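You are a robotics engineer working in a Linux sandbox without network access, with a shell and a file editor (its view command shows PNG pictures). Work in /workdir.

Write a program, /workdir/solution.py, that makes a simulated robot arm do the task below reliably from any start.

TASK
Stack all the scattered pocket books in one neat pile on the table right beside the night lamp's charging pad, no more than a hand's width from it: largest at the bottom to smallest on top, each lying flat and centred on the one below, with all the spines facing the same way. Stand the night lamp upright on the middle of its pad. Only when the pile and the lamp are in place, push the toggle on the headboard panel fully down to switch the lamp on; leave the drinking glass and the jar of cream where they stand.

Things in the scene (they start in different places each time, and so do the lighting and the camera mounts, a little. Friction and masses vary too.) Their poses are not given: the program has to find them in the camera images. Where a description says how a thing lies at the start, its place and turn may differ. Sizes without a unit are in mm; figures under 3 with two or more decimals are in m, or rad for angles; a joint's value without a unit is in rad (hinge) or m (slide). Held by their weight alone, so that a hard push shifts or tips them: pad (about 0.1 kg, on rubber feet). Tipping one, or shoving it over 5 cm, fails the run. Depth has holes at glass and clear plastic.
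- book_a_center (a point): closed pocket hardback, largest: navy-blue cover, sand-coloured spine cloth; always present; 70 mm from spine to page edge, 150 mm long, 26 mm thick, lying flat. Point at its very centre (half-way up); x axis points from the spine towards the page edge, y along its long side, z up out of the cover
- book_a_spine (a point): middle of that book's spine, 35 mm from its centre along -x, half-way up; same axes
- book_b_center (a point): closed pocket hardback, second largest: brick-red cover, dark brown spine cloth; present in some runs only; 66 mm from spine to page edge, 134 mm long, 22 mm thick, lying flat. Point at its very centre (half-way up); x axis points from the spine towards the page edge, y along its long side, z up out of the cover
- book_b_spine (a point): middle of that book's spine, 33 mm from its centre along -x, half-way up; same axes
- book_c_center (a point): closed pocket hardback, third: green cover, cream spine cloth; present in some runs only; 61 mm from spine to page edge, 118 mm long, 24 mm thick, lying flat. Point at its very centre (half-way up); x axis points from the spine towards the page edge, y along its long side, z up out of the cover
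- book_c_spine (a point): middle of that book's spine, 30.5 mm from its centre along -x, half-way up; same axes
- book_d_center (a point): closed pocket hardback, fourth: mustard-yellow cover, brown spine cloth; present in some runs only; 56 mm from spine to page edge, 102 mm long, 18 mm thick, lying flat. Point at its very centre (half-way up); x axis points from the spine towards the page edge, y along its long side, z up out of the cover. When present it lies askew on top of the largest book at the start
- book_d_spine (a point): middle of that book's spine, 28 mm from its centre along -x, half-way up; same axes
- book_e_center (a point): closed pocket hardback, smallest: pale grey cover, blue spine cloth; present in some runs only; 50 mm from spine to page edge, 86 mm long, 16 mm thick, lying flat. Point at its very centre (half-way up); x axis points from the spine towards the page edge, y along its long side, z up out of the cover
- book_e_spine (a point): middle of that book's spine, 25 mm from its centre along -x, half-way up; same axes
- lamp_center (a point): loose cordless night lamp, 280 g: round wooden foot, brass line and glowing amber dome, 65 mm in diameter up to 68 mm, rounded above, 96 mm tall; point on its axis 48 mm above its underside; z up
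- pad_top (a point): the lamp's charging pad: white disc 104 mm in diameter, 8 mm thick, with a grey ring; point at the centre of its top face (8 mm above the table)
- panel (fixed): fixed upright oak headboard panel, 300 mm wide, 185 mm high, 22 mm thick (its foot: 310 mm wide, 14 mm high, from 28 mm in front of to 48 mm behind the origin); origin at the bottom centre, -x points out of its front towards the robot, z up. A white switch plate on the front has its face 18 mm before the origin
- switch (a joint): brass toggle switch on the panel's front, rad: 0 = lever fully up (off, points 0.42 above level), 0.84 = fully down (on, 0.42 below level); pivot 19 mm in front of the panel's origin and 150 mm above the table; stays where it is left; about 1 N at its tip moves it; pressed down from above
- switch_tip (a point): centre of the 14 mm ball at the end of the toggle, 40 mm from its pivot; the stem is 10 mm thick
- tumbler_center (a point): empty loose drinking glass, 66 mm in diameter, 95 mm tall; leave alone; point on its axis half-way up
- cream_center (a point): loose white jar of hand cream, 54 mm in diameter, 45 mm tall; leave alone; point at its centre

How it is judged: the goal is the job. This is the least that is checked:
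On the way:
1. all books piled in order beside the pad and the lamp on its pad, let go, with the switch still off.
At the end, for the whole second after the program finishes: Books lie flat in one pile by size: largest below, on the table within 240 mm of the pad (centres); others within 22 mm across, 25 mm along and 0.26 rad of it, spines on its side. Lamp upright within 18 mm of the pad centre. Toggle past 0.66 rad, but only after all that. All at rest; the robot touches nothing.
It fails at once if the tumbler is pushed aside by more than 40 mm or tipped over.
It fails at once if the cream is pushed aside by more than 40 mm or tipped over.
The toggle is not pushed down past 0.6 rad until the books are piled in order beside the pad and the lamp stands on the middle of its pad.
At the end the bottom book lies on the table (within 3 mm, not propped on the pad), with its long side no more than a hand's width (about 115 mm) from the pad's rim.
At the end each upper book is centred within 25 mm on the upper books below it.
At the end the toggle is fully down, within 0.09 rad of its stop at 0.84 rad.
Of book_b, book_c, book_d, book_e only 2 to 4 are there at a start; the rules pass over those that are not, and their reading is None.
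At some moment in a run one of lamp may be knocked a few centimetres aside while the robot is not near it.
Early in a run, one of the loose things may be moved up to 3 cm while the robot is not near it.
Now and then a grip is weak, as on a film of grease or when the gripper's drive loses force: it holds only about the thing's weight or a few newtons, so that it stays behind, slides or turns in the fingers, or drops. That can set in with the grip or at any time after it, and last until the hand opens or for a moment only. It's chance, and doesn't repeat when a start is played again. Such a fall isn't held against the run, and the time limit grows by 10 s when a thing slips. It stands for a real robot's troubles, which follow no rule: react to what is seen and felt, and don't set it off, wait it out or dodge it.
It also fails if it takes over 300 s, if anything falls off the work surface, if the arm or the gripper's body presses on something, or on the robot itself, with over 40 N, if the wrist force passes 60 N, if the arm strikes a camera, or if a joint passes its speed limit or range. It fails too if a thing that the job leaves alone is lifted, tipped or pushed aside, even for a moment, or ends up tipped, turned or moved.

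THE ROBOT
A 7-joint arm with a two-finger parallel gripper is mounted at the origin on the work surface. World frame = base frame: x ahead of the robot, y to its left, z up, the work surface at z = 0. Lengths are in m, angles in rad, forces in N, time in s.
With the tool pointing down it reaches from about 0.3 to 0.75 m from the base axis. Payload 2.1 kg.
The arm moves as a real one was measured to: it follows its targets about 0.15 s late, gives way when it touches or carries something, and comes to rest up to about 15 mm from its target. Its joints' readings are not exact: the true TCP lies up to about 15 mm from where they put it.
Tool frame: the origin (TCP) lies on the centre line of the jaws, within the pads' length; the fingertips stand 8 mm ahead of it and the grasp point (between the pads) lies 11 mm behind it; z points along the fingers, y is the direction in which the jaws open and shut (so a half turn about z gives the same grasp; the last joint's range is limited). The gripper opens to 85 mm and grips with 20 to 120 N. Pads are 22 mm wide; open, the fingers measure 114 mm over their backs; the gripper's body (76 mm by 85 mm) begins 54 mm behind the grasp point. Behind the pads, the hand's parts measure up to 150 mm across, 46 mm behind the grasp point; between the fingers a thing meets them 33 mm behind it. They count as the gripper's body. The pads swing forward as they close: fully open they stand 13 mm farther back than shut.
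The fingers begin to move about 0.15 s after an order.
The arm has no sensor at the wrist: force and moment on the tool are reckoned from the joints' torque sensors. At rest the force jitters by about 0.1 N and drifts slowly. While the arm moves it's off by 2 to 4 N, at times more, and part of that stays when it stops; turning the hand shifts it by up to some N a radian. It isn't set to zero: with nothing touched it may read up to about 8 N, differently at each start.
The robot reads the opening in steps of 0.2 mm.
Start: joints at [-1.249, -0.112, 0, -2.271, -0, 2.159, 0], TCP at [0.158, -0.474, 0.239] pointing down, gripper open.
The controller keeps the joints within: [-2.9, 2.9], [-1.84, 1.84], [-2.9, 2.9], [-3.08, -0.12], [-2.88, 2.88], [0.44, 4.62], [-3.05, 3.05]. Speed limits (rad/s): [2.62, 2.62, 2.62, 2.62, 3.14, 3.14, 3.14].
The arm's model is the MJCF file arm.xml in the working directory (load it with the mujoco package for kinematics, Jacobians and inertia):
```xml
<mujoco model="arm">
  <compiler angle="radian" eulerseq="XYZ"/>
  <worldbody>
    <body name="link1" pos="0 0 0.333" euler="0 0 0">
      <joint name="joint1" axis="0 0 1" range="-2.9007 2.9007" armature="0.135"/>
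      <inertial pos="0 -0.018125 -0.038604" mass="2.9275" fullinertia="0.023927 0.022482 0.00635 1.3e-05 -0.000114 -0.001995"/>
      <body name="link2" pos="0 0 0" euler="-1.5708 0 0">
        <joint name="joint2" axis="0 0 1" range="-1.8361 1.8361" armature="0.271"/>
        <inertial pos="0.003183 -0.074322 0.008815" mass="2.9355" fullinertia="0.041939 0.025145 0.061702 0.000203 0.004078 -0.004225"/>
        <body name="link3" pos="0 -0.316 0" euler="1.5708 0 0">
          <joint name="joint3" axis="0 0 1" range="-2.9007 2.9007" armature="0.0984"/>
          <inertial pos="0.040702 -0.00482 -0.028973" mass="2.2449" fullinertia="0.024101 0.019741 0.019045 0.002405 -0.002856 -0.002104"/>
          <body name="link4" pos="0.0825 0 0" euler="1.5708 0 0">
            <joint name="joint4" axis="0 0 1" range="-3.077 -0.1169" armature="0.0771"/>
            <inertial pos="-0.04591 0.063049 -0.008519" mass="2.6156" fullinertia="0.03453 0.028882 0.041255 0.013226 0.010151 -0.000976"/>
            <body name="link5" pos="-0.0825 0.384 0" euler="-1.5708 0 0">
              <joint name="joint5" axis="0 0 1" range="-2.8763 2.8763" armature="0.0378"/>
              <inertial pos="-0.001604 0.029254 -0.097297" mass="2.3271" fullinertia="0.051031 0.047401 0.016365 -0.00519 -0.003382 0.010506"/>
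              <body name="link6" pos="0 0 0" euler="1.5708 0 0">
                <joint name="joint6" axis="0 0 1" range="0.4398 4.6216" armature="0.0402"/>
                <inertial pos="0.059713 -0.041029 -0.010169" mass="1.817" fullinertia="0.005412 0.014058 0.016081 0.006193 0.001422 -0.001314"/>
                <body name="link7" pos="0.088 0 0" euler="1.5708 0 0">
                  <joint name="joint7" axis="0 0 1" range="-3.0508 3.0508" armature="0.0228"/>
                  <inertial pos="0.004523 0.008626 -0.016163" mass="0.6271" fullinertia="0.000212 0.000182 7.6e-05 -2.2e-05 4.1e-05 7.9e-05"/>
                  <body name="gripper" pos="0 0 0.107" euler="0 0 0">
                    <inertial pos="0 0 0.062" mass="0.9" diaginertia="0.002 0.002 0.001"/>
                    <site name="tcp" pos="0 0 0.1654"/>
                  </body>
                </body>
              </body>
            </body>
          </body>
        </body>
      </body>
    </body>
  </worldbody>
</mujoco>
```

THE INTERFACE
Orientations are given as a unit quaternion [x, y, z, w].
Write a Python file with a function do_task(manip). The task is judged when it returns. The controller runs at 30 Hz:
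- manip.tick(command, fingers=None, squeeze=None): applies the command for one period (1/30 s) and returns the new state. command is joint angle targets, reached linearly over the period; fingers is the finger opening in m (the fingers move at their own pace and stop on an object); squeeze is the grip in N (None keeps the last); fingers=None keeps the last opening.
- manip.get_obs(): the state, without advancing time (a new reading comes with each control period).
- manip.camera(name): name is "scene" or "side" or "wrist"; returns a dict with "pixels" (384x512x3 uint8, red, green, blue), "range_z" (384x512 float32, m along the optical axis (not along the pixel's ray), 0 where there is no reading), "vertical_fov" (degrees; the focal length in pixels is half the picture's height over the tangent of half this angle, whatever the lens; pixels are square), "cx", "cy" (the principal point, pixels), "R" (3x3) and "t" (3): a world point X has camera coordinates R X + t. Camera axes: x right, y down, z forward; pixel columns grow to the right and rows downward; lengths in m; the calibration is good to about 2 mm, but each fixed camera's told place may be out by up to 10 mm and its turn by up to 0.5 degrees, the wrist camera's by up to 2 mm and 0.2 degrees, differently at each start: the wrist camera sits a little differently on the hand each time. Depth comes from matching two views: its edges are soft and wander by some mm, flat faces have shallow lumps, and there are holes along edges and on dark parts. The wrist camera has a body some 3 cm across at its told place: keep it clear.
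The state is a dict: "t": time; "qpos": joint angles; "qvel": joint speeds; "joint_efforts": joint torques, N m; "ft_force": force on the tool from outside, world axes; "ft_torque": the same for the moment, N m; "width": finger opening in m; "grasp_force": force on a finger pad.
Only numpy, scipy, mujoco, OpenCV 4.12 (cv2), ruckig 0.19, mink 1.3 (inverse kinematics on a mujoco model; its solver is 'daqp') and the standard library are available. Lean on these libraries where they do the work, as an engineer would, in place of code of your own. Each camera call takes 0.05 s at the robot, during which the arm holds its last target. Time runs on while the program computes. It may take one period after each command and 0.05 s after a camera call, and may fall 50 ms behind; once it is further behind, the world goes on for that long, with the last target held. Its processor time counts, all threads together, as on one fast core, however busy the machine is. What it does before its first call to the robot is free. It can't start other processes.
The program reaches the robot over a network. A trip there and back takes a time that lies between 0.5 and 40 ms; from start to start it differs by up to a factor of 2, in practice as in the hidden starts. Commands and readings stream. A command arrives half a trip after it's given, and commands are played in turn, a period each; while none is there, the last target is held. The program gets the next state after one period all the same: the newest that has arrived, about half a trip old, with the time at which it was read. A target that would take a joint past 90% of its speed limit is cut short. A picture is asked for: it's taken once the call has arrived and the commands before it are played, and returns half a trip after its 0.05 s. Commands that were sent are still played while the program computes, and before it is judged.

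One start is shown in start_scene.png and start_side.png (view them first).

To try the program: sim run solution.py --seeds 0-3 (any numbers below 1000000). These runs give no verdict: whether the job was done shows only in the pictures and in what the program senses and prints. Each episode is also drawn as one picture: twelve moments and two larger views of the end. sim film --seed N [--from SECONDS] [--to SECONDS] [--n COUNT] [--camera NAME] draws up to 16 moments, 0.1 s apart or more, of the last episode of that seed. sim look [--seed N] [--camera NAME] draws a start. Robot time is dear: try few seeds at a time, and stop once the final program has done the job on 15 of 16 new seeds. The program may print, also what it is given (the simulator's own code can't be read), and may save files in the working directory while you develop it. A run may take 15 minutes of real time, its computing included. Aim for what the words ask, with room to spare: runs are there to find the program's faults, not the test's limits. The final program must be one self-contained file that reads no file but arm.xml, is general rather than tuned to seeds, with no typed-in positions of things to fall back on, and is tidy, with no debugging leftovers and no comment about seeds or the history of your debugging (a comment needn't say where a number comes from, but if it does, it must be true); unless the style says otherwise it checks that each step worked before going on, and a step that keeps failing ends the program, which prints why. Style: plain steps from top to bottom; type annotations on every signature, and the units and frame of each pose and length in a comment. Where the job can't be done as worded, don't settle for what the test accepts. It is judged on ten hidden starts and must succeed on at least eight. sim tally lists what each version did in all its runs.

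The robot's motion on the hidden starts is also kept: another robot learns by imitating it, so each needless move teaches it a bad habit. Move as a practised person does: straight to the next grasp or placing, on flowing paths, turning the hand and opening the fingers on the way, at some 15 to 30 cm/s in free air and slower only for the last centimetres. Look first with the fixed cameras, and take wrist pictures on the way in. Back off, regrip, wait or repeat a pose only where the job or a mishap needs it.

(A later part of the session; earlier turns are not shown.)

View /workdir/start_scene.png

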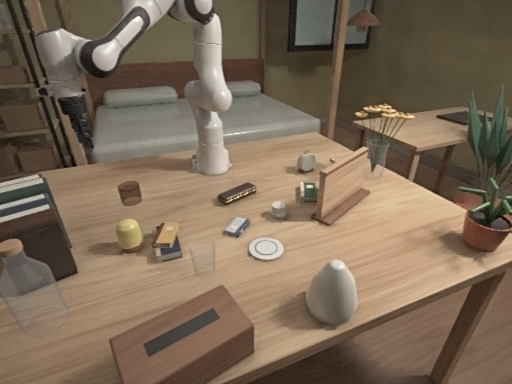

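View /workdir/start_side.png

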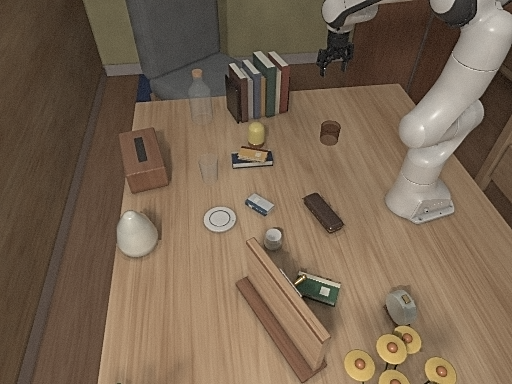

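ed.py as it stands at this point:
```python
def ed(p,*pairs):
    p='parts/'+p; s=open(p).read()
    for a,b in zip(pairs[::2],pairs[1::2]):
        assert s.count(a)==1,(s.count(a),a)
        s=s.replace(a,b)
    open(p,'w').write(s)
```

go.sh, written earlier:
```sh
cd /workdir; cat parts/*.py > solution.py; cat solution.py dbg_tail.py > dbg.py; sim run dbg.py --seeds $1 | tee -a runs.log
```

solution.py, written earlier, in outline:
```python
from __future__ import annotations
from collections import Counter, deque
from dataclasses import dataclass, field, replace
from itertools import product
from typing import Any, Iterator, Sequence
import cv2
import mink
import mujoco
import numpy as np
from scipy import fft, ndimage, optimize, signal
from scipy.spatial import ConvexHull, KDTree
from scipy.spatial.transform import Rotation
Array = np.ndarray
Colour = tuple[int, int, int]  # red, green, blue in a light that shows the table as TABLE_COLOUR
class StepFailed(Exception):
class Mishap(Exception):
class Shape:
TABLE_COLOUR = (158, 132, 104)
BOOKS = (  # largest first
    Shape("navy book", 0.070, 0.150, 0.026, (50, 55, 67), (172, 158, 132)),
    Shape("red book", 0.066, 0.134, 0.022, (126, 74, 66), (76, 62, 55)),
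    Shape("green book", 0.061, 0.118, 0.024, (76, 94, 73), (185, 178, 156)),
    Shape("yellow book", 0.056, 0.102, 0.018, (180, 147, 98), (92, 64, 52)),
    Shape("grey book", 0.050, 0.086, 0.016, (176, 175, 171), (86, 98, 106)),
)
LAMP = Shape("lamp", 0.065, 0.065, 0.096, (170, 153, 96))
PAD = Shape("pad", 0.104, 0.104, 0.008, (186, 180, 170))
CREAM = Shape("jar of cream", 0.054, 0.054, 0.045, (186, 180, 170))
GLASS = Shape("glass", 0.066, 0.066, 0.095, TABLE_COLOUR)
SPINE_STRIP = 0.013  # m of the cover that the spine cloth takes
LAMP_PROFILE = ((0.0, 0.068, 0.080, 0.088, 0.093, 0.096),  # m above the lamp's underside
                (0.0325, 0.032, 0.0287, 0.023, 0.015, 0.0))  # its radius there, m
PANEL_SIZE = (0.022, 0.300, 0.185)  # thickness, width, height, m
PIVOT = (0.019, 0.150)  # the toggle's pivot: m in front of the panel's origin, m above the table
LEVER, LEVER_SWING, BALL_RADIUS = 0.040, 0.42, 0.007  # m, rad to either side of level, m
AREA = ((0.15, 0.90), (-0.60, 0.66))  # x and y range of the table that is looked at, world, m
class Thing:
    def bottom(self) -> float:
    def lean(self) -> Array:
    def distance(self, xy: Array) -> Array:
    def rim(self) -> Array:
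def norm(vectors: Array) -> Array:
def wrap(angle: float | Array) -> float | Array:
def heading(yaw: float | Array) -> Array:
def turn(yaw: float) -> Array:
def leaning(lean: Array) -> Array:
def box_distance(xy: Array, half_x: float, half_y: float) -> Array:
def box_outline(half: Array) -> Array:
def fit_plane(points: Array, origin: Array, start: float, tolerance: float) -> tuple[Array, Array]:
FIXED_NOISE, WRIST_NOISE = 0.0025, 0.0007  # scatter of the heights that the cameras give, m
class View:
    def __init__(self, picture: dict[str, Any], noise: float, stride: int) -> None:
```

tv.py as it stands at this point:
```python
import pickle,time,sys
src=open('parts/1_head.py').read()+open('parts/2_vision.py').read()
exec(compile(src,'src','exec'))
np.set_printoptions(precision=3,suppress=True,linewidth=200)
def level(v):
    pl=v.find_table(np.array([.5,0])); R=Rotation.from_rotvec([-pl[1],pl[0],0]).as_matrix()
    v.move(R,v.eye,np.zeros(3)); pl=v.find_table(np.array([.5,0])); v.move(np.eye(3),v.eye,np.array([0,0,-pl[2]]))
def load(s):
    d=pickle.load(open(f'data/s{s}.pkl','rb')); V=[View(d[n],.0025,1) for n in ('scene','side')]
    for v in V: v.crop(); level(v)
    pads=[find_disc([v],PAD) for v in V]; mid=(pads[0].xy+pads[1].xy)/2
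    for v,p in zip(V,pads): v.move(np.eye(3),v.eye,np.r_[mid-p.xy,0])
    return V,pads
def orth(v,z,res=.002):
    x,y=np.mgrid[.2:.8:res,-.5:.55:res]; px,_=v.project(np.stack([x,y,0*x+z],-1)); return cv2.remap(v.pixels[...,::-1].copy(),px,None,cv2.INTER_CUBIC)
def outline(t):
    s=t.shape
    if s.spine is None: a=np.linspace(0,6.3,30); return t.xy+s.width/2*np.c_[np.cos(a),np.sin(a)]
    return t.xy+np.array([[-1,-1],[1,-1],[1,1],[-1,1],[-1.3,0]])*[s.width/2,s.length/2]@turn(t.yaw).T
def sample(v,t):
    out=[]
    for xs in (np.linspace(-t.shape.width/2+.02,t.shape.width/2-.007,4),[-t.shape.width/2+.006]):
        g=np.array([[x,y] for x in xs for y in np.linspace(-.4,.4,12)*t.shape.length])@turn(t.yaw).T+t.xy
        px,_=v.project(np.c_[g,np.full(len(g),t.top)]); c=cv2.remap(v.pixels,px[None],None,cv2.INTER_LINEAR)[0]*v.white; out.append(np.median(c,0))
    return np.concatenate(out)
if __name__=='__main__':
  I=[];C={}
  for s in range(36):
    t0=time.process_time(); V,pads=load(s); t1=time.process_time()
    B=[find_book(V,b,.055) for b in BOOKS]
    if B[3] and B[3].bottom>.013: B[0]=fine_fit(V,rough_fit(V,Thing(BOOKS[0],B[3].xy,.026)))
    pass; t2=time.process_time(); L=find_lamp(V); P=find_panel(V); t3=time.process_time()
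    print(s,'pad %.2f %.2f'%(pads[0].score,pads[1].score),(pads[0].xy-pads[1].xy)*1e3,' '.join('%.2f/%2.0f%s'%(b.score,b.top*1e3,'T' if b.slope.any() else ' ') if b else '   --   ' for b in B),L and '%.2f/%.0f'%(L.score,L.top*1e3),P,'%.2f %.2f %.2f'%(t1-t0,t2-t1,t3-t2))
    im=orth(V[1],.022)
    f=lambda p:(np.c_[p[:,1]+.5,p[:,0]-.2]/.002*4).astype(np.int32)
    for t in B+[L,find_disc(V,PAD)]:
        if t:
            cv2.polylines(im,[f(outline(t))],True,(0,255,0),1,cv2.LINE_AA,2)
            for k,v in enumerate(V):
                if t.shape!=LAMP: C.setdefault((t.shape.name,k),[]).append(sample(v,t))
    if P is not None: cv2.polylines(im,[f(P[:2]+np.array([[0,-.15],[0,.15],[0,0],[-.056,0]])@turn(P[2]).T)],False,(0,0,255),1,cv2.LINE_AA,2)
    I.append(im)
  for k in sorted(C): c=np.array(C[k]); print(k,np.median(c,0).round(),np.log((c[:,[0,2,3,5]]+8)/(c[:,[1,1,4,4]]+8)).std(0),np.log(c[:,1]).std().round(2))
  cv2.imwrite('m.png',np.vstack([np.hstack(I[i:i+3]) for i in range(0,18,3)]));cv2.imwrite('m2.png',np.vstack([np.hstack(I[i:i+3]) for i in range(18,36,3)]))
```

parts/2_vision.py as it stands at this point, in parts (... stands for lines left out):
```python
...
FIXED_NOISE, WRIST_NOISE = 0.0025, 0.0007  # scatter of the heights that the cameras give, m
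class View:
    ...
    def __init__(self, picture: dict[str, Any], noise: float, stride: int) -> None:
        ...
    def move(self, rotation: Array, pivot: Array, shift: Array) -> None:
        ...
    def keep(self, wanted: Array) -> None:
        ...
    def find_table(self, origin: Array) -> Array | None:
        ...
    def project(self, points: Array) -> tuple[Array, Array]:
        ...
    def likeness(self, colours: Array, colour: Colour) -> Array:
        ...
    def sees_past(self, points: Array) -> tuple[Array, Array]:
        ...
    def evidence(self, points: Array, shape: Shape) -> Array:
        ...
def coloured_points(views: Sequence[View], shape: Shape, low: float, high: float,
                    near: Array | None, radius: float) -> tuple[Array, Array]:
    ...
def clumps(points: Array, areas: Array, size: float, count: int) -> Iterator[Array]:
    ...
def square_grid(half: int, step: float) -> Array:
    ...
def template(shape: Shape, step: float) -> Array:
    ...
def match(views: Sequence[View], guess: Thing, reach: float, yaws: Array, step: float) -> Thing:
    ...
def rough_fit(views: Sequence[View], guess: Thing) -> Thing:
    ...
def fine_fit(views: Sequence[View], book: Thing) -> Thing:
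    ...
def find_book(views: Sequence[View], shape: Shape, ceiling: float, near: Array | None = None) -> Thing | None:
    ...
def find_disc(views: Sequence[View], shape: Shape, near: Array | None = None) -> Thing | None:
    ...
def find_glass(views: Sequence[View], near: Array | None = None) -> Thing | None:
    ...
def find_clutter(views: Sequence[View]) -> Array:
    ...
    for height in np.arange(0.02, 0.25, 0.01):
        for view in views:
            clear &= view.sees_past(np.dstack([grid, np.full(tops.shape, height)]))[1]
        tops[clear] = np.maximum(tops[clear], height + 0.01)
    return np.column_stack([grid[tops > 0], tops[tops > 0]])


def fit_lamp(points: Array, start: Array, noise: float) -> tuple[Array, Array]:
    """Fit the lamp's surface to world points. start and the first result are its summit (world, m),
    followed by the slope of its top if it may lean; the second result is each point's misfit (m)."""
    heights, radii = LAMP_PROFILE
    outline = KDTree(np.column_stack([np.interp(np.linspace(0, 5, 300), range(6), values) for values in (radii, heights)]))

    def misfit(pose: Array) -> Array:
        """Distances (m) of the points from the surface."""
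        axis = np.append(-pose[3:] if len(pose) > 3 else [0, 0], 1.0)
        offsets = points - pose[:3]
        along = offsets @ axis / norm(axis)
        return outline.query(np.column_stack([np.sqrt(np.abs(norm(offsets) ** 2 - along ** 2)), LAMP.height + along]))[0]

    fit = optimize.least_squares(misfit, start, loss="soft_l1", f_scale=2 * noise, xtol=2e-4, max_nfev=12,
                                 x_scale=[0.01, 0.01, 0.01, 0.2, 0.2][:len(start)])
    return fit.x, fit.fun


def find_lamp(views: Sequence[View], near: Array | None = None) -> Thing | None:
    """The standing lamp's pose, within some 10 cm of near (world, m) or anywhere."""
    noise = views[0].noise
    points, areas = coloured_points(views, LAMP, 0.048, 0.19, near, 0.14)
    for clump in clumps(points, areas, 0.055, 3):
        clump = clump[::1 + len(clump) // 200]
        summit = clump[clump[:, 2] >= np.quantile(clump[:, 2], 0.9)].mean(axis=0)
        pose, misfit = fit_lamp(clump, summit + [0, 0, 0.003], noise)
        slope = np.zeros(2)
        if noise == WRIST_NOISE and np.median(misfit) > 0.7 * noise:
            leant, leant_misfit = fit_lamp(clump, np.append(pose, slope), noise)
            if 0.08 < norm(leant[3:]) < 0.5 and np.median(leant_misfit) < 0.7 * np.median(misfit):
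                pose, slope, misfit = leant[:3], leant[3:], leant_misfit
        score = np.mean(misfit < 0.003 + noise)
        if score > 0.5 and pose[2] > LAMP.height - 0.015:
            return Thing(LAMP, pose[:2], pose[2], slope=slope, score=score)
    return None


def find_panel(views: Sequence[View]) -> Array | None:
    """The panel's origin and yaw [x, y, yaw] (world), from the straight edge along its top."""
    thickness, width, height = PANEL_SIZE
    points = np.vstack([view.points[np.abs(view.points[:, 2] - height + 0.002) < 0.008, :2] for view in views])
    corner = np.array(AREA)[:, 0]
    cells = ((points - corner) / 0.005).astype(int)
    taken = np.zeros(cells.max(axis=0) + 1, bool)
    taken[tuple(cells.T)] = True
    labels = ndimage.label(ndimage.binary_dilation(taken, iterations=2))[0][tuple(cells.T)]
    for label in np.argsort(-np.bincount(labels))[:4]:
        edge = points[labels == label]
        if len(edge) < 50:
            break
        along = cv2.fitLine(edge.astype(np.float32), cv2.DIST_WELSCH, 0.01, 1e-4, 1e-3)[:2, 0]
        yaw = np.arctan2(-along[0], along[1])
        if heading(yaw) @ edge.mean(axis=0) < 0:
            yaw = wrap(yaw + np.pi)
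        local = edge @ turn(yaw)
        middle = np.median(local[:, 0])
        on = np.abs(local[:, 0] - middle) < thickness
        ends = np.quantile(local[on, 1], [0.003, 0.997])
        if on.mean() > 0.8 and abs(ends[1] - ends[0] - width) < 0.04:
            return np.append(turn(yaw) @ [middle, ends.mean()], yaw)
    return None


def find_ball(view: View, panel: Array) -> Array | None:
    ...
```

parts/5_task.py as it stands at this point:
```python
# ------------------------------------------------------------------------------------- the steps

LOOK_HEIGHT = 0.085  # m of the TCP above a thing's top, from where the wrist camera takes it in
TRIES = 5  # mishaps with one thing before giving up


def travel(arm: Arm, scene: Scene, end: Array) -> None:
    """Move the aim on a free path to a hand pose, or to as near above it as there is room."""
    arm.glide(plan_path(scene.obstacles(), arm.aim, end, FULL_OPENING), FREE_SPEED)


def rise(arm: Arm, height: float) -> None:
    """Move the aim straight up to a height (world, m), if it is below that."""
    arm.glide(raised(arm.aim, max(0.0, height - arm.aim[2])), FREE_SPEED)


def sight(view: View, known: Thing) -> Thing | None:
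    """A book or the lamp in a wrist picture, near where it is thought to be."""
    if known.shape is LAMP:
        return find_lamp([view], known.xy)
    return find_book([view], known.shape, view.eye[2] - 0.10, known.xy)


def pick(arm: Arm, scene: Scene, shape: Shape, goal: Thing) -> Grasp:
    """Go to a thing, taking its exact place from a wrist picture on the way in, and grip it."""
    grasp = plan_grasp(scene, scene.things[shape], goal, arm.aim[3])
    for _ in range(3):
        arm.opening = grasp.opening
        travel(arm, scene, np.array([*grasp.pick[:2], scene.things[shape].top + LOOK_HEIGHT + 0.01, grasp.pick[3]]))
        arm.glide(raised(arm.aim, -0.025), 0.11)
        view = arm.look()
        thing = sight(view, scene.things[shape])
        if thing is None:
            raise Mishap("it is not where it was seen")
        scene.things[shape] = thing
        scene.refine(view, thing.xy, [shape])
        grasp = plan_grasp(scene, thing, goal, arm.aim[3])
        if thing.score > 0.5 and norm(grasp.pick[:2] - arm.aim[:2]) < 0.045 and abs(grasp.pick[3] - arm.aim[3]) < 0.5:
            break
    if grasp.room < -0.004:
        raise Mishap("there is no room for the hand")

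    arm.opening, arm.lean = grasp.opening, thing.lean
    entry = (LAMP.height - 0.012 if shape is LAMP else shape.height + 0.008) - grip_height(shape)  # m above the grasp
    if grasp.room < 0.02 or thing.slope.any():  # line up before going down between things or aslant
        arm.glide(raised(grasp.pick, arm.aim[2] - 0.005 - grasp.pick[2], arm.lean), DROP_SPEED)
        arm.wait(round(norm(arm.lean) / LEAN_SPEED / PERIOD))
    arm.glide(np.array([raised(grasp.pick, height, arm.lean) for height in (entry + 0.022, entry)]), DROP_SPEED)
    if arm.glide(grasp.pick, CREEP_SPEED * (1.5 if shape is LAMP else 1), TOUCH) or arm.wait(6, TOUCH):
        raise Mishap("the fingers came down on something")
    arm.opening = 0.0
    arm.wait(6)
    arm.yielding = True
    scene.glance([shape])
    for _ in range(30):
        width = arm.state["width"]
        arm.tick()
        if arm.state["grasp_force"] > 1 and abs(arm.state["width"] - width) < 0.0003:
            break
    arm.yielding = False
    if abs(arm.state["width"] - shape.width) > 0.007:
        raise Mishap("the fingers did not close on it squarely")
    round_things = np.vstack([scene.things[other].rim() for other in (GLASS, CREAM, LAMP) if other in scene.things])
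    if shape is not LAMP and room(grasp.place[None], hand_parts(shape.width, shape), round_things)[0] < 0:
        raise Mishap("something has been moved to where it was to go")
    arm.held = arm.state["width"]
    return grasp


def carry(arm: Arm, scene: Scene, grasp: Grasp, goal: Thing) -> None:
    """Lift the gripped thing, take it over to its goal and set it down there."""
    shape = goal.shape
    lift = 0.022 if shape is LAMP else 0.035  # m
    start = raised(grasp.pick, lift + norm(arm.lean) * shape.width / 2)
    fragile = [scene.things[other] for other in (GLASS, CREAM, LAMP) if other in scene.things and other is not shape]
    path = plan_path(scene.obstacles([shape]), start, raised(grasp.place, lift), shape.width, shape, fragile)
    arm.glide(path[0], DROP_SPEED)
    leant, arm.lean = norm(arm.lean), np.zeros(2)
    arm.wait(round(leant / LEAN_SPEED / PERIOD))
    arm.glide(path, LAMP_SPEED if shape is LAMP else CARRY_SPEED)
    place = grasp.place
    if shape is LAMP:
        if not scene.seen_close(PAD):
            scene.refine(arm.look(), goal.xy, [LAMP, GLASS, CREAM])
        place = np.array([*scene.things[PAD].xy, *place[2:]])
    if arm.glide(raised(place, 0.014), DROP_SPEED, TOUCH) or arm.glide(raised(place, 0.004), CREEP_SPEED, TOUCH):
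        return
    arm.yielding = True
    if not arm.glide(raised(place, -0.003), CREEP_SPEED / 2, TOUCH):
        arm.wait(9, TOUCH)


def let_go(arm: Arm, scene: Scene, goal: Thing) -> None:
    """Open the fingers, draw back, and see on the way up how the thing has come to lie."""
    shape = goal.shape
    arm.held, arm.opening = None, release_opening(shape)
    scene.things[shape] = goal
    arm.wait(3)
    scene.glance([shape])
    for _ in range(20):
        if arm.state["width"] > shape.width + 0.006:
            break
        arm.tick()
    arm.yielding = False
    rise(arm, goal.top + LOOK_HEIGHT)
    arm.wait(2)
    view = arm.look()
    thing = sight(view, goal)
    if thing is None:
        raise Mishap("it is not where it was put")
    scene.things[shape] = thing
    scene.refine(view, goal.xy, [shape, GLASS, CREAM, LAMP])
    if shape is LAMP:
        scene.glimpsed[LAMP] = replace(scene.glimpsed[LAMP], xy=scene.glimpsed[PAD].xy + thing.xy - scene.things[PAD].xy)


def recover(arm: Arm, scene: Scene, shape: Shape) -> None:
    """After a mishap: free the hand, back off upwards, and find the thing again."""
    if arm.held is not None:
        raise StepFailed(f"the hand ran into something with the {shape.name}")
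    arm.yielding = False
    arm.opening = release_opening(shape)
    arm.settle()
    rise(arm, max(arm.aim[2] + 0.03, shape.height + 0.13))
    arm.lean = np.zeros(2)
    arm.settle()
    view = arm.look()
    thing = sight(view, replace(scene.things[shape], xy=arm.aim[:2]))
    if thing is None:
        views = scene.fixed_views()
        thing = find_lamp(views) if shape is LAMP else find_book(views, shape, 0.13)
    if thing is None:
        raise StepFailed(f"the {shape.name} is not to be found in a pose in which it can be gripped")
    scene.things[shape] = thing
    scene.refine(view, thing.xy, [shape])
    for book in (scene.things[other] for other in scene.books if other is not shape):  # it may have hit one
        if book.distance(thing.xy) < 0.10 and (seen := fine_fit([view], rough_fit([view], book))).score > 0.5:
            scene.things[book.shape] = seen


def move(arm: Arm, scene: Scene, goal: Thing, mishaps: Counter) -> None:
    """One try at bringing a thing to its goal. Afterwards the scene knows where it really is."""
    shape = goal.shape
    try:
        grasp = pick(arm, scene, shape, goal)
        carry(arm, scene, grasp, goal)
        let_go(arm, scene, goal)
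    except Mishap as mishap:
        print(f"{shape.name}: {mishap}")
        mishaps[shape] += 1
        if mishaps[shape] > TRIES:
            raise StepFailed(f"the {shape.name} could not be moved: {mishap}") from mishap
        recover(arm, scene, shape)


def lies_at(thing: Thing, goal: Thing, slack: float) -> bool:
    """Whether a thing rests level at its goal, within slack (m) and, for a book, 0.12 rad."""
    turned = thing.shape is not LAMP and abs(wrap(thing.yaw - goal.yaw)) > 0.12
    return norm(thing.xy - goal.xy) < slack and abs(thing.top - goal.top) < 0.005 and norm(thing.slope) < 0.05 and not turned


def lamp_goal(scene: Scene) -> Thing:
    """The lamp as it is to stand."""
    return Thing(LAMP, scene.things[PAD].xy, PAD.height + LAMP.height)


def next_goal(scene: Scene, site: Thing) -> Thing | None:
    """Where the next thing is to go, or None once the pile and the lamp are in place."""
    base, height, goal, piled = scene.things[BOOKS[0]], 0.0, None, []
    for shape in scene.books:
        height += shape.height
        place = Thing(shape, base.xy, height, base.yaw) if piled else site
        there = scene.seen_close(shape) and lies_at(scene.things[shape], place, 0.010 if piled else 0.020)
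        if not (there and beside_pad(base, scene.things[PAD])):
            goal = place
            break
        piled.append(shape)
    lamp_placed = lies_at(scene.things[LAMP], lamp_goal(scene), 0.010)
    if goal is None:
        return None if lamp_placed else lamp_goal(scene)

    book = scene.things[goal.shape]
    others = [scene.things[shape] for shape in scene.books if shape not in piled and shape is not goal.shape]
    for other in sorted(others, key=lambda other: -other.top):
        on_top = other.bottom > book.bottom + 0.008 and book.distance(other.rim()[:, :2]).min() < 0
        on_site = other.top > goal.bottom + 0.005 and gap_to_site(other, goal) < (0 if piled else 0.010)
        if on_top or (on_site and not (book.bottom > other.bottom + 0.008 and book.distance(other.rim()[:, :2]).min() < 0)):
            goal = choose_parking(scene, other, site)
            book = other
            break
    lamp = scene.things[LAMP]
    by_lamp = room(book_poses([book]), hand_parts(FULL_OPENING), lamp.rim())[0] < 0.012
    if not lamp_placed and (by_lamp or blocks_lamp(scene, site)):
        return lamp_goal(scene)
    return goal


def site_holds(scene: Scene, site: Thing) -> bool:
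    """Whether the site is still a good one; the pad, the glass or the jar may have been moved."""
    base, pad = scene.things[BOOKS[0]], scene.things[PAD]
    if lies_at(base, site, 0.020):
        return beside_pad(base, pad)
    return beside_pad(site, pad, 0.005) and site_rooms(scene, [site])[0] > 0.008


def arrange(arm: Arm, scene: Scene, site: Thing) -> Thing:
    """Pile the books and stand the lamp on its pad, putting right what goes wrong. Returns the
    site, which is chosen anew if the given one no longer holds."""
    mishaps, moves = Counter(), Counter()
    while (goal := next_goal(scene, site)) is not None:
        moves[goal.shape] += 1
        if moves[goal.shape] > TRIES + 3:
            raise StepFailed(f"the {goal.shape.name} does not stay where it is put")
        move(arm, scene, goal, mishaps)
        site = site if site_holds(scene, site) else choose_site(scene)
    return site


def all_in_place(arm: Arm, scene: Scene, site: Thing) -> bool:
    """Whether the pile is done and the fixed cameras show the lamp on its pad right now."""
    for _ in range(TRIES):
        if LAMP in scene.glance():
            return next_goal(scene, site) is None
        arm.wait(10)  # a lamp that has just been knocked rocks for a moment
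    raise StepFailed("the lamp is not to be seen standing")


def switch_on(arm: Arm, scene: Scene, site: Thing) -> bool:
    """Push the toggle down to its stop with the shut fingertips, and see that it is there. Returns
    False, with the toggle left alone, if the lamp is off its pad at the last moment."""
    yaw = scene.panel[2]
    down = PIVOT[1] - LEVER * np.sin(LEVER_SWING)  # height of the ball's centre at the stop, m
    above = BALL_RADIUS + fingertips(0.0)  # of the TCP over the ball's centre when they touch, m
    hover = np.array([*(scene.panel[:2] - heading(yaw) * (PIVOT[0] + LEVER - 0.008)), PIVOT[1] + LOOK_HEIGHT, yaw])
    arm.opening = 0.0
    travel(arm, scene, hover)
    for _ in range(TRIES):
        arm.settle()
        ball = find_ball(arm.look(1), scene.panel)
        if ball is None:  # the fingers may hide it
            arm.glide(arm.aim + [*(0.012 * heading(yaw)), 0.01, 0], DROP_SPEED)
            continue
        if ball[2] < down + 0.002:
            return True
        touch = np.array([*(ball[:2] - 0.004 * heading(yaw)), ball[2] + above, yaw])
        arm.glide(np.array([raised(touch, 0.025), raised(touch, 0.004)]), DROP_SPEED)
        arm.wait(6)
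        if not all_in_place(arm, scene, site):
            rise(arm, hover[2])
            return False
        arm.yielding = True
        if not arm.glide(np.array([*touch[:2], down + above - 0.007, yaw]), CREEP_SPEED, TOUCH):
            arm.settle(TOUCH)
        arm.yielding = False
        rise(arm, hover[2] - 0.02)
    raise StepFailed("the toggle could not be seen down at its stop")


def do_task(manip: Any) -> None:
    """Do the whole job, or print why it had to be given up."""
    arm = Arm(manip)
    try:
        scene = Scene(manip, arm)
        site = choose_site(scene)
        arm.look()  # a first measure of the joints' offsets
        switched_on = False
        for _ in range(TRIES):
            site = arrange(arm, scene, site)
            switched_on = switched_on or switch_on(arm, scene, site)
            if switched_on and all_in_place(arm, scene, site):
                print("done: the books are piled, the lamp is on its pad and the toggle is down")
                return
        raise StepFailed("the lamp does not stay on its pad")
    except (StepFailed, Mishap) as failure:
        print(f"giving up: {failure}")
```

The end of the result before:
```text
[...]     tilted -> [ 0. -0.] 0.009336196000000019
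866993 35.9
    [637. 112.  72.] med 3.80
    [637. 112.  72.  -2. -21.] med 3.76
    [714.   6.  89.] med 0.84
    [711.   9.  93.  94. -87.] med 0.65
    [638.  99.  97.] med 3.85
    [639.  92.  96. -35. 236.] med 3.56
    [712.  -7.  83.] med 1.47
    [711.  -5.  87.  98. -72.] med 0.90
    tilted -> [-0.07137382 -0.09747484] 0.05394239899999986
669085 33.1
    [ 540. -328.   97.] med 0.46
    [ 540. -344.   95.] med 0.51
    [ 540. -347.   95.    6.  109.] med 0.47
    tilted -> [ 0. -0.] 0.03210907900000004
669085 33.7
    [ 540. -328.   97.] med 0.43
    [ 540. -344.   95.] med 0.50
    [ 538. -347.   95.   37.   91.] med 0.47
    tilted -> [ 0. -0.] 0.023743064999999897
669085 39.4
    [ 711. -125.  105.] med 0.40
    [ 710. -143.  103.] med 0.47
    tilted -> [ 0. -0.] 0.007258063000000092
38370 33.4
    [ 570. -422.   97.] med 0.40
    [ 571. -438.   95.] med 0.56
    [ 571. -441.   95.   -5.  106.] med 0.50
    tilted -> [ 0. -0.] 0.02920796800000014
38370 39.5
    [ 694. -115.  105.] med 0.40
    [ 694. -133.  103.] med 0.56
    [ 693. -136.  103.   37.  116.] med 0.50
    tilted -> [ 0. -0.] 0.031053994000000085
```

```bash
cd /workdir; export OPENBLAS_NUM_THREADS=1; cat > t4.py <<'E'
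import pickle,numpy as np,solution as S,pv
from solution import *
np.set_printoptions(precision=2,suppress=True,linewidth=200)
class M:
    def __init__(s,d): s.d=d
    def get_obs(s): return s.d['obs']
    def camera(s,n): return s.d[n]
obs=pickle.load(open('data/s0.pkl','rb'))['obs']
def fit(V,xy):
    L=find_lamp(V,xy)
    if L is None: return
    p,_=coloured_points(V,LAMP,.025,.19,L.xy,.06); p=p[::1+len(p)//250]
    a,m=fit_lamp(p,np.r_[L.xy,L.top],.0025); b,n=fit_lamp(p,np.r_[a,0,0],.0025); return b[3:],np.median(m)*1e3,np.median(n)*1e3,L.top*1e3
for k in ('669085','866993','38370','715955'):
    log,P=pv.load(k); m=M({'obs':obs,'scene':P[0][2],'side':P[1][2]}); sc=Scene(m,Arm(m)); F=[p for p in P[2:] if p[0]!='wrist']
    for p,q in list(zip(F[::2],F[1::2]))[-4:]:
        m.d.update(scene=p[2],side=q[2]); V=sc.fixed_views(); print(k,p[1],fit(V,sc.things[PAD].xy) or fit(V,sc.things[LAMP].xy))
E
python t4.py
```

```text
669085 35.0083 (array([ 0.01, -0.04]), np.float64(1.5687036337922324), np.float64(1.491647305453659), np.float64(95.89291138597287))
669085 38.6833 (array([-0.  ,  0.03]), np.float64(0.9815911092607161), np.float64(1.0492141279750788), np.float64(103.70090904812749))
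669085 41.9083 (array([-0.02,  0.02]), np.float64(1.5328677710992835), np.float64(1.5846568954584639), np.float64(103.30476678767148))
669085 44.1333 (array([0.02, 0.02]), np.float64(1.440507370891801), np.float64(1.4738114678992091), np.float64(104.10159253442113))
866993 32.525 (array([-0.05, -0.11]), np.float64(1.7303398590027161), np.float64(1.6361252215846993), np.float64(102.41884571701506))
866993 35.2667 (array([-0.04, -0.08]), np.float64(1.4781424441138264), np.float64(1.4568831447663462), np.float64(102.83020076183449))
866993 38.3333 (array([-0.05, -0.02]), np.float64(1.3590890926592891), np.float64(1.308890231983095), np.float64(102.6641654106324))
866993 40.4333 (array([-0.06, -0.16]), np.float64(1.9875477018413), np.float64(1.9386935442229671), np.float64(101.99803602015784))
38370 34.625 (array([ 0., -0.]), np.float64(1.3272388790986636), np.float64(1.327032612248627), np.float64(95.68755843681049))
38370 38.8333 (array([ 0.  , -0.01]), np.float64(1.4999735803367256), np.float64(1.5451905471754426), np.float64(108.27574516081272))
38370 41.825 (array([-0.06,  0.01]), np.float64(2.2641878431559666), np.float64(2.070300928849028), np.float64(105.31784705395033))
38370 44.0333 (array([0.22, 0.13]), np.float64(2.3033642056735677), np.float64(1.827176804061439), np.float64(100.57299873378388))
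715955 32.55 (array([-0.1 ,  0.18]), np.float64(1.7761925824582934), np.float64(1.8035805063796095), np.float64(97.6597572876199))
715955 36.2917 (array([ 0.01, -0.15]), np.float64(1.9076800703121872), np.float64(1.6205150067268321), np.float64(106.31905062798181))
715955 39.2667 (array([-0.01, -0.26]), np.float64(2.075636725819739), np.float64(1.8024894517773056), np.float64(103.21160860293487))
715955 41.45 (array([-0.03, -0.14]), np.float64(1.7191353423379623), np.float64(1.7398696875439381), np.float64(103.98417535707243))
```

```bash
cd /workdir; export OPENBLAS_NUM_THREADS=1; python - <<'E'
from ed import ed
s=open('parts/2_vision.py').read()
a=s.index("def fit_lamp("); b=s.index("def find_panel(")
s=s[:a]+'''def find_lamp(views: Sequence[View], near: Array | None = None) -> Thing | None:
    """The standing lamp's place, within some 10 cm of near (world, m) or anywhere."""
    heights, radii = LAMP_PROFILE
    outline = KDTree(np.column_stack([np.interp(np.linspace(0, 5, 300), range(6), values) for values in (radii, heights)]))
    noise = views[0].noise

    def misfit(base: Array, points: Array) -> Array:
        """Distances (m) of world points from a lamp that stands at base (world, m)."""
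        return outline.query(np.column_stack([norm(points[:, :2] - base[:2]), points[:, 2] - base[2]]))[0]

    for clump in clumps(*coloured_points(views, LAMP, 0.048, 0.19, near, 0.14), 0.055, 3):
        clump = clump[::1 + len(clump) // 200]
        summit = clump[clump[:, 2] >= np.quantile(clump[:, 2], 0.9)].mean(axis=0)
        fit = optimize.least_squares(misfit, summit - [0, 0, LAMP.height - 0.003], args=(clump,), loss="soft_l1",
                                     f_scale=2 * noise, xtol=2e-4, max_nfev=10)
        score = np.mean(fit.fun < 0.003 + noise)
        if score > 0.65 and fit.x[2] > -0.015:
            return Thing(LAMP, fit.x[:2], fit.x[2] + LAMP.height, score=score)
    return None


def with_lean(lamp: Thing, pad: Thing) -> Thing:
    """The lamp, leaning away from the pad if it is propped on the rim. Its round dome hardly shows
    a lean, so this is worked out from how far out the dome is."""
    outwards = lamp.xy - pad.xy
    if not (0.060 < norm(outwards) < 0.097 and lamp.bottom > 0.003):
        return lamp
    angle = np.interp(norm(outwards), (0.066, 0.070, 0.080, 0.094), (0.30, 0.25, 0.17, 0.12))
    lean = np.tan(angle) * outwards / norm(outwards)
    return replace(lamp, xy=lamp.xy + (LAMP.height - LAMP_PROFILE[0][1]) * lean, slope=-lean)


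'''+s[b:]
open('parts/2_vision.py','w').write(s)
ed('5_task.py','''        scene.things[shape] = thing
        scene.refine(view, thing.xy, [shape])
        grasp =''','''        scene.refine(view, thing.xy, [shape])
        scene.things[shape] = thing = with_lean(thing, scene.things[PAD]) if shape is LAMP else thing
        grasp =''')
E
bash go.sh 1; bash go.sh 14; bash go.sh 20; bash go.sh 11
```

```text
seed 1: ran (52.5 s, 0.8 s of it while the program computed)
  peaks (forces smoothed over 0.04 s; joint_speed as a share of its limit): {'wrist_N': 14.06, 'joint_speed': 0.45}
  printed:
    done: the books are piled, the lamp is on its pad and the toggle is down
      0.5 next_goal --> yellow (521,124) z18.0 y139.5 s0.00
      3.5 sight yellow (418,228) z44.0 y158.0 s0.86 d(-2,3,1.4) -1.0deg
      4.8 pick w54.5 F53 room29 off0 err[-1  0 -2  2  3 -6]
      6.5 carry push[-4.9  0.4  4.2] err[ 0  0 -3  4  0  4]
      7.3 sight yellow (518,125) z18.0 y139.0 s0.86 d(-2,0,0.0) -0.5deg
      7.3 next_goal --> navy b (613,21) z26.0 y120.0 s0.00
      9.2 sight navy b (410,222) z26.0 y93.0 s0.85 d(-0,-1,0.0) -3.0deg
     10.6 pick w68.7 F57 room38 off0 err[ 0  0 -2 -1  2  7]
     12.7 carry push[-5.7  2.1 12. ] err[ 1  0  3 -2 -8 -4]
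     13.5 sight navy b (614,21) z26.0 y121.0 s0.80 d(1,0,0.0) 1.0deg
     13.5 next_goal --> green  (614,21) z50.0 y121.0 s0.00
     15.4 sight green  (345,-345) z24.0 y80.0 s0.87 d(-2,-2,-0.5) -1.0deg
     16.8 pick w59.7 F54 room55 off0 err[ 1  0 -1  0  2 -5]
     19.7 carry push[-2.3 -1.   3.2] err[ 0  1 -2  0 -5 18]
     20.5 sight green  (616,19) z49.8 y120.0 s0.86 d(2,-2,-0.2) -1.0deg
     20.5 next_goal --> yellow (614,21) z68.0 y121.0 s0.00
     21.3 sight yellow (521,122) z18.0 y140.0 s0.85 d(2,-2,0.0) 1.0deg
     22.6 pick w54.3 F53 room32 off0 err[-1  0 -3  1  0  4]
     24.1 carry push[-8.3 -1.4 21.3] err[  0  -1   2   0  -4 -10]
     24.8 sight yellow (614,20) z68.0 y122.0 s0.77 d(1,-1,-0.0) 1.0deg
     24.8 next_goal --> grey b (614,21) z84.0 y121.0 s0.00
     26.6 sight grey b (377,363) z16.0 y-165.0 s0.92 d(2,3,0.0) 0.0deg
     27.9 pick w48.2 F51 room54 off0 err[ 0  0 -2  1  2  4]
     30.7 carry push[1.9 1.4 3.2] err[ 0 -1 -3  0 -2 -7]
     31.4 sight grey b (615,20) z83.9 y121.0 s0.90 d(1,-1,-0.1) 0.0deg
     31.4 next_goal --> lamp (682,-106) z104.0 y0.0 s0.00
     33.3 sight lamp (562,-411) z97.1 y0.0 s0.98 d(3,3,1.7) 0.0deg
     34.7 pick w62.7 F58 room34 off0 err[-1  0 -1 -1  1 -1]
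     38.3 carry push[-4.1 -0.9 17.6] err[-1  0  2  1 -6 -3]
     39.2 sight lamp (683,-109) z105.4 y0.0 s0.99 d(1,-3,1.4) 0.0deg
     39.2 next_goal --> None
     41.6 find_ball [523.3 389.9 164.6] exp [525. 393.]
     42.2 next_goal --> None
     43.9 find_ball [524.2 391.2 133.5] exp [525. 393.]
     44.1 GLANCE moved lamp (683,-109) z105.4 y0.0 s0.99 -> lamp (636,-166) z101.0 y0.0 s0.88
     44.1 next_goal --> lamp (682,-106) z104.0 y0.0 s0.00
     44.1 next_goal --> lamp (682,-106) z104.0 y0.0 s0.00
     46.4 sight lamp (638,-168) z102.5 y0.0 s1.00 d(3,-1,1.4) 0.0deg
     48.2 pick w62.9 F55 room18 off10 err[ 0  0 -1 -1 -1  4]
     49.6 carry push[-1.4  6.2 18.6] err[ 0  0  1 -2 -3  0]
     50.5 sight lamp (684,-110) z105.4 y0.0 s0.98 d(2,-4,1.4) 0.0deg
     50.5 next_goal --> None
     50.6 next_goal --> None
    offsets [  0.   8.   1. -10.   9. -12.   0.] t 50.625
    END moved [('glass', [-2.0, -2.0]), ('jar o', [0.0, -2.0]), ('pad', [-4.0, -6.0])] lamp-pad [-6. -5.]
    key 38370
seed 1 drawn, picture: /workdir/pics/film_44_1.png
1 run
seed 14: ran (42.39 s, 0.71 s of it while the program computed)
  peaks (forces smoothed over 0.04 s; joint_speed as a share of its limit): {'wrist_N': 12.05, 'joint_speed': 0.48}
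  printed:
    done: the books are piled, the lamp is on its pad and the toggle is down
      0.5 next_goal --> yellow (322,251) z18.0 y-7.5 s0.00
      3.9 sight yellow (448,327) z43.8 y-4.0 s0.87 d(1,1,0.4) -1.0deg
      5.3 pick w54.5 F53 room14 off5 err[ 0 -1 -2  1  5 -7]
      6.9 carry push[-1.5  0.   2.3] err[-2 -1 -1  2  0  4]
      7.8 sight yellow (323,252) z18.0 y-8.0 s0.86 d(1,2,0.0) -0.5deg
      7.8 next_goal --> navy b (398,107) z26.0 y-12.0 s0.00
      8.9 sight navy b (463,325) z26.0 y61.0 s0.83 d(-2,1,0.0) -2.0deg
     10.4 pick w68.7 F57 room2 off45 err[ 0 -1  0  0  3  6]
     12.3 carry push[-2.   0.1  6.5] err[  0  -2  -5  -1  -7 -14]
     13.2 sight navy b (398,107) z26.0 y-11.0 s0.55 d(0,1,0.0) 1.0deg
     13.2 next_goal --> lamp (541,76) z104.0 y0.0 s0.00
     15.0 sight lamp (491,-241) z97.0 y0.0 s0.99 d(-1,-1,3.7) 0.0deg
     16.4 pick w63.0 F55 room60 off0 err[-1  1 -1 -3  3  1]
     19.1 carry push[-1.8 -1.2  4.5] err[-1  0 -3  4  0 -4]
     20.1 sight lamp (542,75) z105.2 y0.0 s1.00 d(0,-1,1.2) 0.0deg
     20.1 next_goal --> red bo (398,107) z48.0 y-11.0 s0.00
     21.3 sight red bo (457,-149) z22.0 y-84.0 s0.89 d(-1,-4,0.0) 0.0deg
     22.7 pick w64.6 F55 room40 off0 err[ 0  1 -1  1  2 -3]
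     24.8 carry push[-1.3 -1.3  4.7] err[ 0  2 -2  2  2 -6]
     25.1 GLANCE moved lamp (542,75) z105.2 y0.0 s1.00 -> lamp (563,2) z99.7 y0.0 s0.93
     25.7 sight red bo (397,108) z47.8 y-11.0 s0.84 d(-1,0,-0.2) 0.0deg
     25.7 next_goal --> yellow (398,107) z66.0 y-11.0 s0.00
     26.6 sight yellow (323,253) z18.0 y-8.0 s0.86 d(-0,1,0.0) 0.0deg
     27.9 pick w54.5 F53 room46 off0 err[ 0 -1 -1 -1  3 -2]
     29.5 carry push[-8.1 -3.8 19.1] err[ 1  0  1  1 -7 -2]
     30.4 sight yellow (397,107) z65.8 y-11.0 s0.87 d(-1,-1,-0.2) 0.0deg
     30.4 next_goal --> lamp (541,76) z104.0 y0.0 s0.00
     31.4 sight lamp (563,3) z101.5 y0.0 s0.98 d(-0,1,1.8) 0.0deg
     33.3 pick w63.0 F55 room60 off9 err[-1 -1  0 -1 -1  3]
     34.9 carry push[ 1.3 -0.8  2.7] err[ 0  1 -3  4  0  5]
     35.8 sight lamp (539,68) z105.1 y0.0 s1.00 d(-2,-9,1.1) 0.0deg
     35.8 next_goal --> None
     38.0 find_ball [516.2 364.3 165.4] exp [517. 364.]
     38.7 next_goal --> None
     40.4 find_ball [516.2 366.2 133.4] exp [517. 364.]
     40.5 next_goal --> None
    offsets [  0.   9.   5. -11.   6.  -6.  -0.] t 40.5333
    END moved [('glass', [0.0, 0.0]), ('jar o', [0.0, -2.0]), ('pad', [6.0, -2.0])] lamp-pad [-4. -6.]
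    key 957036
seed 14 drawn, picture: /workdir/pics/film_45_14.png
1 run
seed 20: ran (48.94 s, 0.79 s of it while the program computed)
  peaks (forces smoothed over 0.04 s; joint_speed as a share of its limit): {'wrist_N': 12.16, 'joint_speed': 0.65}
  printed:
    done: the books are piled, the lamp is on its pad and the toggle is down
      0.4 next_goal --> yellow (454,20) z18.0 y-1.5 s0.00
      3.2 sight yellow (454,146) z43.8 y18.0 s0.86 d(1,1,2.7) -3.0deg
      4.5 pick w54.3 F53 room55 off0 err[-1  0 -2  2  2 -1]
      6.0 carry push[ 0.1 -0.6  0.2] err[ 0 -1 -1  2  1 -5]
      6.8 sight yellow (453,21) z18.0 y-1.0 s0.87 d(-1,2,0.0) 0.5deg
      6.8 next_goal --> navy b (572,-56) z26.0 y-24.0 s0.00
      8.0 sight navy b (448,148) z26.0 y75.0 s0.87 d(-6,1,0.0) 0.0deg
      9.5 pick w68.7 F58 room17 off0 err[ 0  0 -2  1  2  1]
     11.5 carry push[-3.7  0.9 17. ] err[ 2 -2  2  0 -8 10]
     12.3 sight navy b (570,-54) z26.0 y-25.0 s0.84 d(-2,2,0.0) -1.0deg
     12.3 next_goal --> red bo (570,-54) z48.0 y-25.0 s0.00
     14.2 sight red bo (434,313) z22.0 y-74.0 s0.86 d(-1,-1,0.0) -2.0deg
     15.6 pick w64.6 F56 room48 off0 err[ 0 -1 -2 -2  2  4]
     18.2 carry push[-1.3 -0.4  2.7] err[ 1 -1 -2 -2 -7 -6]
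     19.1 sight red bo (569,-54) z47.7 y-25.0 s0.66 d(-0,0,-0.3) 0.0deg
     19.1 next_goal --> green  (570,-54) z72.0 y-25.0 s0.00
     20.7 sight green  (302,-355) z24.0 y44.0 s0.87 d(-24,-10,0.0) -1.0deg
     22.2 pick w59.7 F54 room23 off0 err[ 0  0 -1 -1  2 -8]
     24.9 carry push[ 0.2 -1.5  4.2] err[ 0  1 -2 -2 -5 21]
     25.7 sight green  (570,-54) z71.8 y-26.0 s0.87 d(0,0,-0.2) -1.0deg
     25.7 next_goal --> yellow (570,-54) z90.0 y-25.0 s0.00
     26.6 sight yellow (452,21) z18.0 y-1.0 s0.84 d(-0,-0,0.0) 0.0deg
     27.9 pick w54.3 F53 room35 off0 err[-1  0 -2  0  0  0]
     29.6 carry push[-2.  -0.7  4. ] err[ 1 -1 -3 -1 -3 15]
     30.4 sight yellow (568,-53) z89.8 y-26.0 s0.85 d(-2,1,-0.2) -1.0deg
     30.4 next_goal --> grey b (570,-54) z106.0 y-25.0 s0.00
     31.5 sight grey b (547,-236) z16.0 y-131.0 s0.92 d(-5,-1,0.0) 1.0deg
     32.8 pick w48.2 F51 room10 off26 err[-1  1 -2  1  1  1]
     34.9 carry push[-1.2 -4.5  9.4] err[ 2  1  0  0 -4 12]
     35.7 sight grey b (569,-57) z105.7 y-23.0 s0.91 d(-1,-3,-0.3) 2.0deg
     35.7 next_goal --> lamp (702,-120) z104.0 y0.0 s0.00
     37.4 sight lamp (576,-405) z97.0 y0.0 s1.00 d(-1,-3,1.5) 0.0deg
     38.8 pick w62.7 F58 room45 off0 err[-1  1 -1 -1  1  2]
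     41.3 carry push[-3.   0.2  3.1] err[ 0  1 -3  0 -2  3]
     42.2 sight lamp (702,-121) z105.1 y0.0 s1.00 d(-0,-1,1.1) 0.0deg
     42.2 next_goal --> None
     44.4 find_ball [552.4 317.8 165.7] exp [555. 321.]
     45.0 next_goal --> None
     46.8 find_ball [552.9 318.  133.6] exp [555. 321.]
     47.0 next_goal --> None
    offsets [  0.   8.  -2. -11.  10.  -9.   0.] t 46.95
    END moved [('glass', [-3.0, -1.0]), ('jar o', [-2.0, -2.0]), ('pad', [0.0, 0.0])] lamp-pad [-2. -2.]
    key 147382
seed 20 drawn, picture: /workdir/pics/film_46_20.png
1 run
seed 11: ran (48.0 s, 0.53 s of it while the program computed)
  peaks (forces smoothed over 0.04 s; joint_speed as a share of its limit): {'wrist_N': 15.39, 'joint_speed': 0.42}
  printed:
    done: the books are piled, the lamp is on its pad and the toggle is down
      0.5 next_goal --> yellow (467,-61) z18.0 y57.0 s0.00
      3.1 sight yellow (491,71) z44.0 y41.0 s0.88 d(-1,7,1.1) -1.0deg
      4.4 pick w54.5 F53 room31 off0 err[ 0  0 -2  2  2  1]
      5.8 carry push[-3. -0. 17.] err[ 0  0  2  2  1 -9]
      6.6 sight yellow (468,-61) z18.0 y58.0 s0.85 d(1,0,0.0) 1.0deg
      6.6 next_goal --> navy b (649,30) z26.0 y72.0 s0.00
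      7.4 sight navy b (503,77) z26.0 y92.0 s0.87 d(-2,5,0.0) 2.0deg
      8.9 pick w68.9 F58 room17 off0 err[ 0  0 -1  2  2  2]
     10.4 carry push[ 0.2 -0.5  9.4] err[ -2   1  -5   2  -1 -14]
     11.2 sight navy b (652,31) z26.1 y73.0 s0.86 d(3,0,0.1) 1.0deg
     11.2 next_goal --> red bo (652,31) z48.0 y73.0 s0.00
     12.7 sight red bo (419,-177) z22.0 y-80.0 s0.85 d(-5,4,-0.9) 1.0deg
     14.1 pick w64.7 F55 room19 off0 err[ 0  0 -2 -2  2  4]
     16.9 carry push[-3.5 -0.4  4.5] err[  1   1  -3  -4  -5 -15]
     17.7 sight red bo (650,31) z48.2 y75.0 s0.71 d(-2,0,0.2) 2.0deg
     17.7 next_goal --> green  (652,31) z72.0 y73.0 s0.00
     18.9 sight green  (449,208) z24.0 y71.0 s0.84 d(-2,9,0.0) -1.0deg
     20.3 pick w59.7 F54 room21 off0 err[ 0  0 -2  3  2 -2]
     22.5 carry push[-0.4  0.2  4.9] err[-1 -1 -3  3 -4 -6]
     23.3 sight green  (653,32) z72.2 y73.0 s0.76 d(2,2,0.2) 0.0deg
     23.3 next_goal --> yellow (652,31) z90.0 y73.0 s0.00
     24.4 sight yellow (467,-59) z18.0 y57.0 s0.84 d(-1,2,0.0) -1.0deg
     25.6 pick w54.5 F53 room60 off0 err[ 0 -1 -2 -2  1 -6]
     27.6 carry push[-0.2 -0.2  4.2] err[ 0  0 -4 -3 -2 15]
     28.4 sight yellow (653,30) z90.2 y72.0 s0.84 d(1,-1,0.2) -1.0deg
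     28.4 next_goal --> grey b (652,31) z106.0 y73.0 s0.00
     30.1 sight grey b (435,-287) z16.0 y8.0 s0.91 d(-4,7,0.0) -1.0deg
     31.4 pick w48.3 F52 room60 off0 err[-1  0 -2 -2  3 -8]
     33.8 carry push[-9.1  0.1 19.6] err[ 1  2  3  2 -8 13]
     34.0 GLANCE moved lamp (449,-475) z94.8 y0.0 s0.84 -> lamp (435,-437) z94.5 y0.0 s0.97
     34.5 sight grey b (651,29) z106.4 y72.0 s0.82 d(-1,-2,0.4) -1.0deg
     34.5 next_goal --> lamp (600,-102) z104.0 y0.0 s0.00
     36.7 sight lamp (434,-433) z97.2 y0.0 s1.00 d(-1,4,2.7) 0.0deg
     38.1 pick w63.2 F55 room36 off0 err[ 0  1 -1  2  3 -3]
     40.8 carry push[-5.2 -1.2 16.5] err[-1 -1  1 -1 -4 -2]
     41.7 sight lamp (600,-101) z105.7 y0.0 s0.99 d(1,1,1.7) 0.0deg
     41.7 next_goal --> None
     43.9 find_ball [495.7 387.8 166.4] exp [498. 380.]
     44.5 next_goal --> None
     46.2 find_ball [495.5 388.5 134.2] exp [498. 380.]
     46.3 next_goal --> None
    offsets [  0.  11.   5.   0.   6. -17.   0.] t 46.3083
    END moved [('glass', [0.0, -2.0]), ('jar o', [2.0, 0.0]), ('pad', [0.0, -0.0])] lamp-pad [-3.  1.]
    key 603731
seed 11 drawn, picture: /workdir/pics/film_47_11.png
1 run
```

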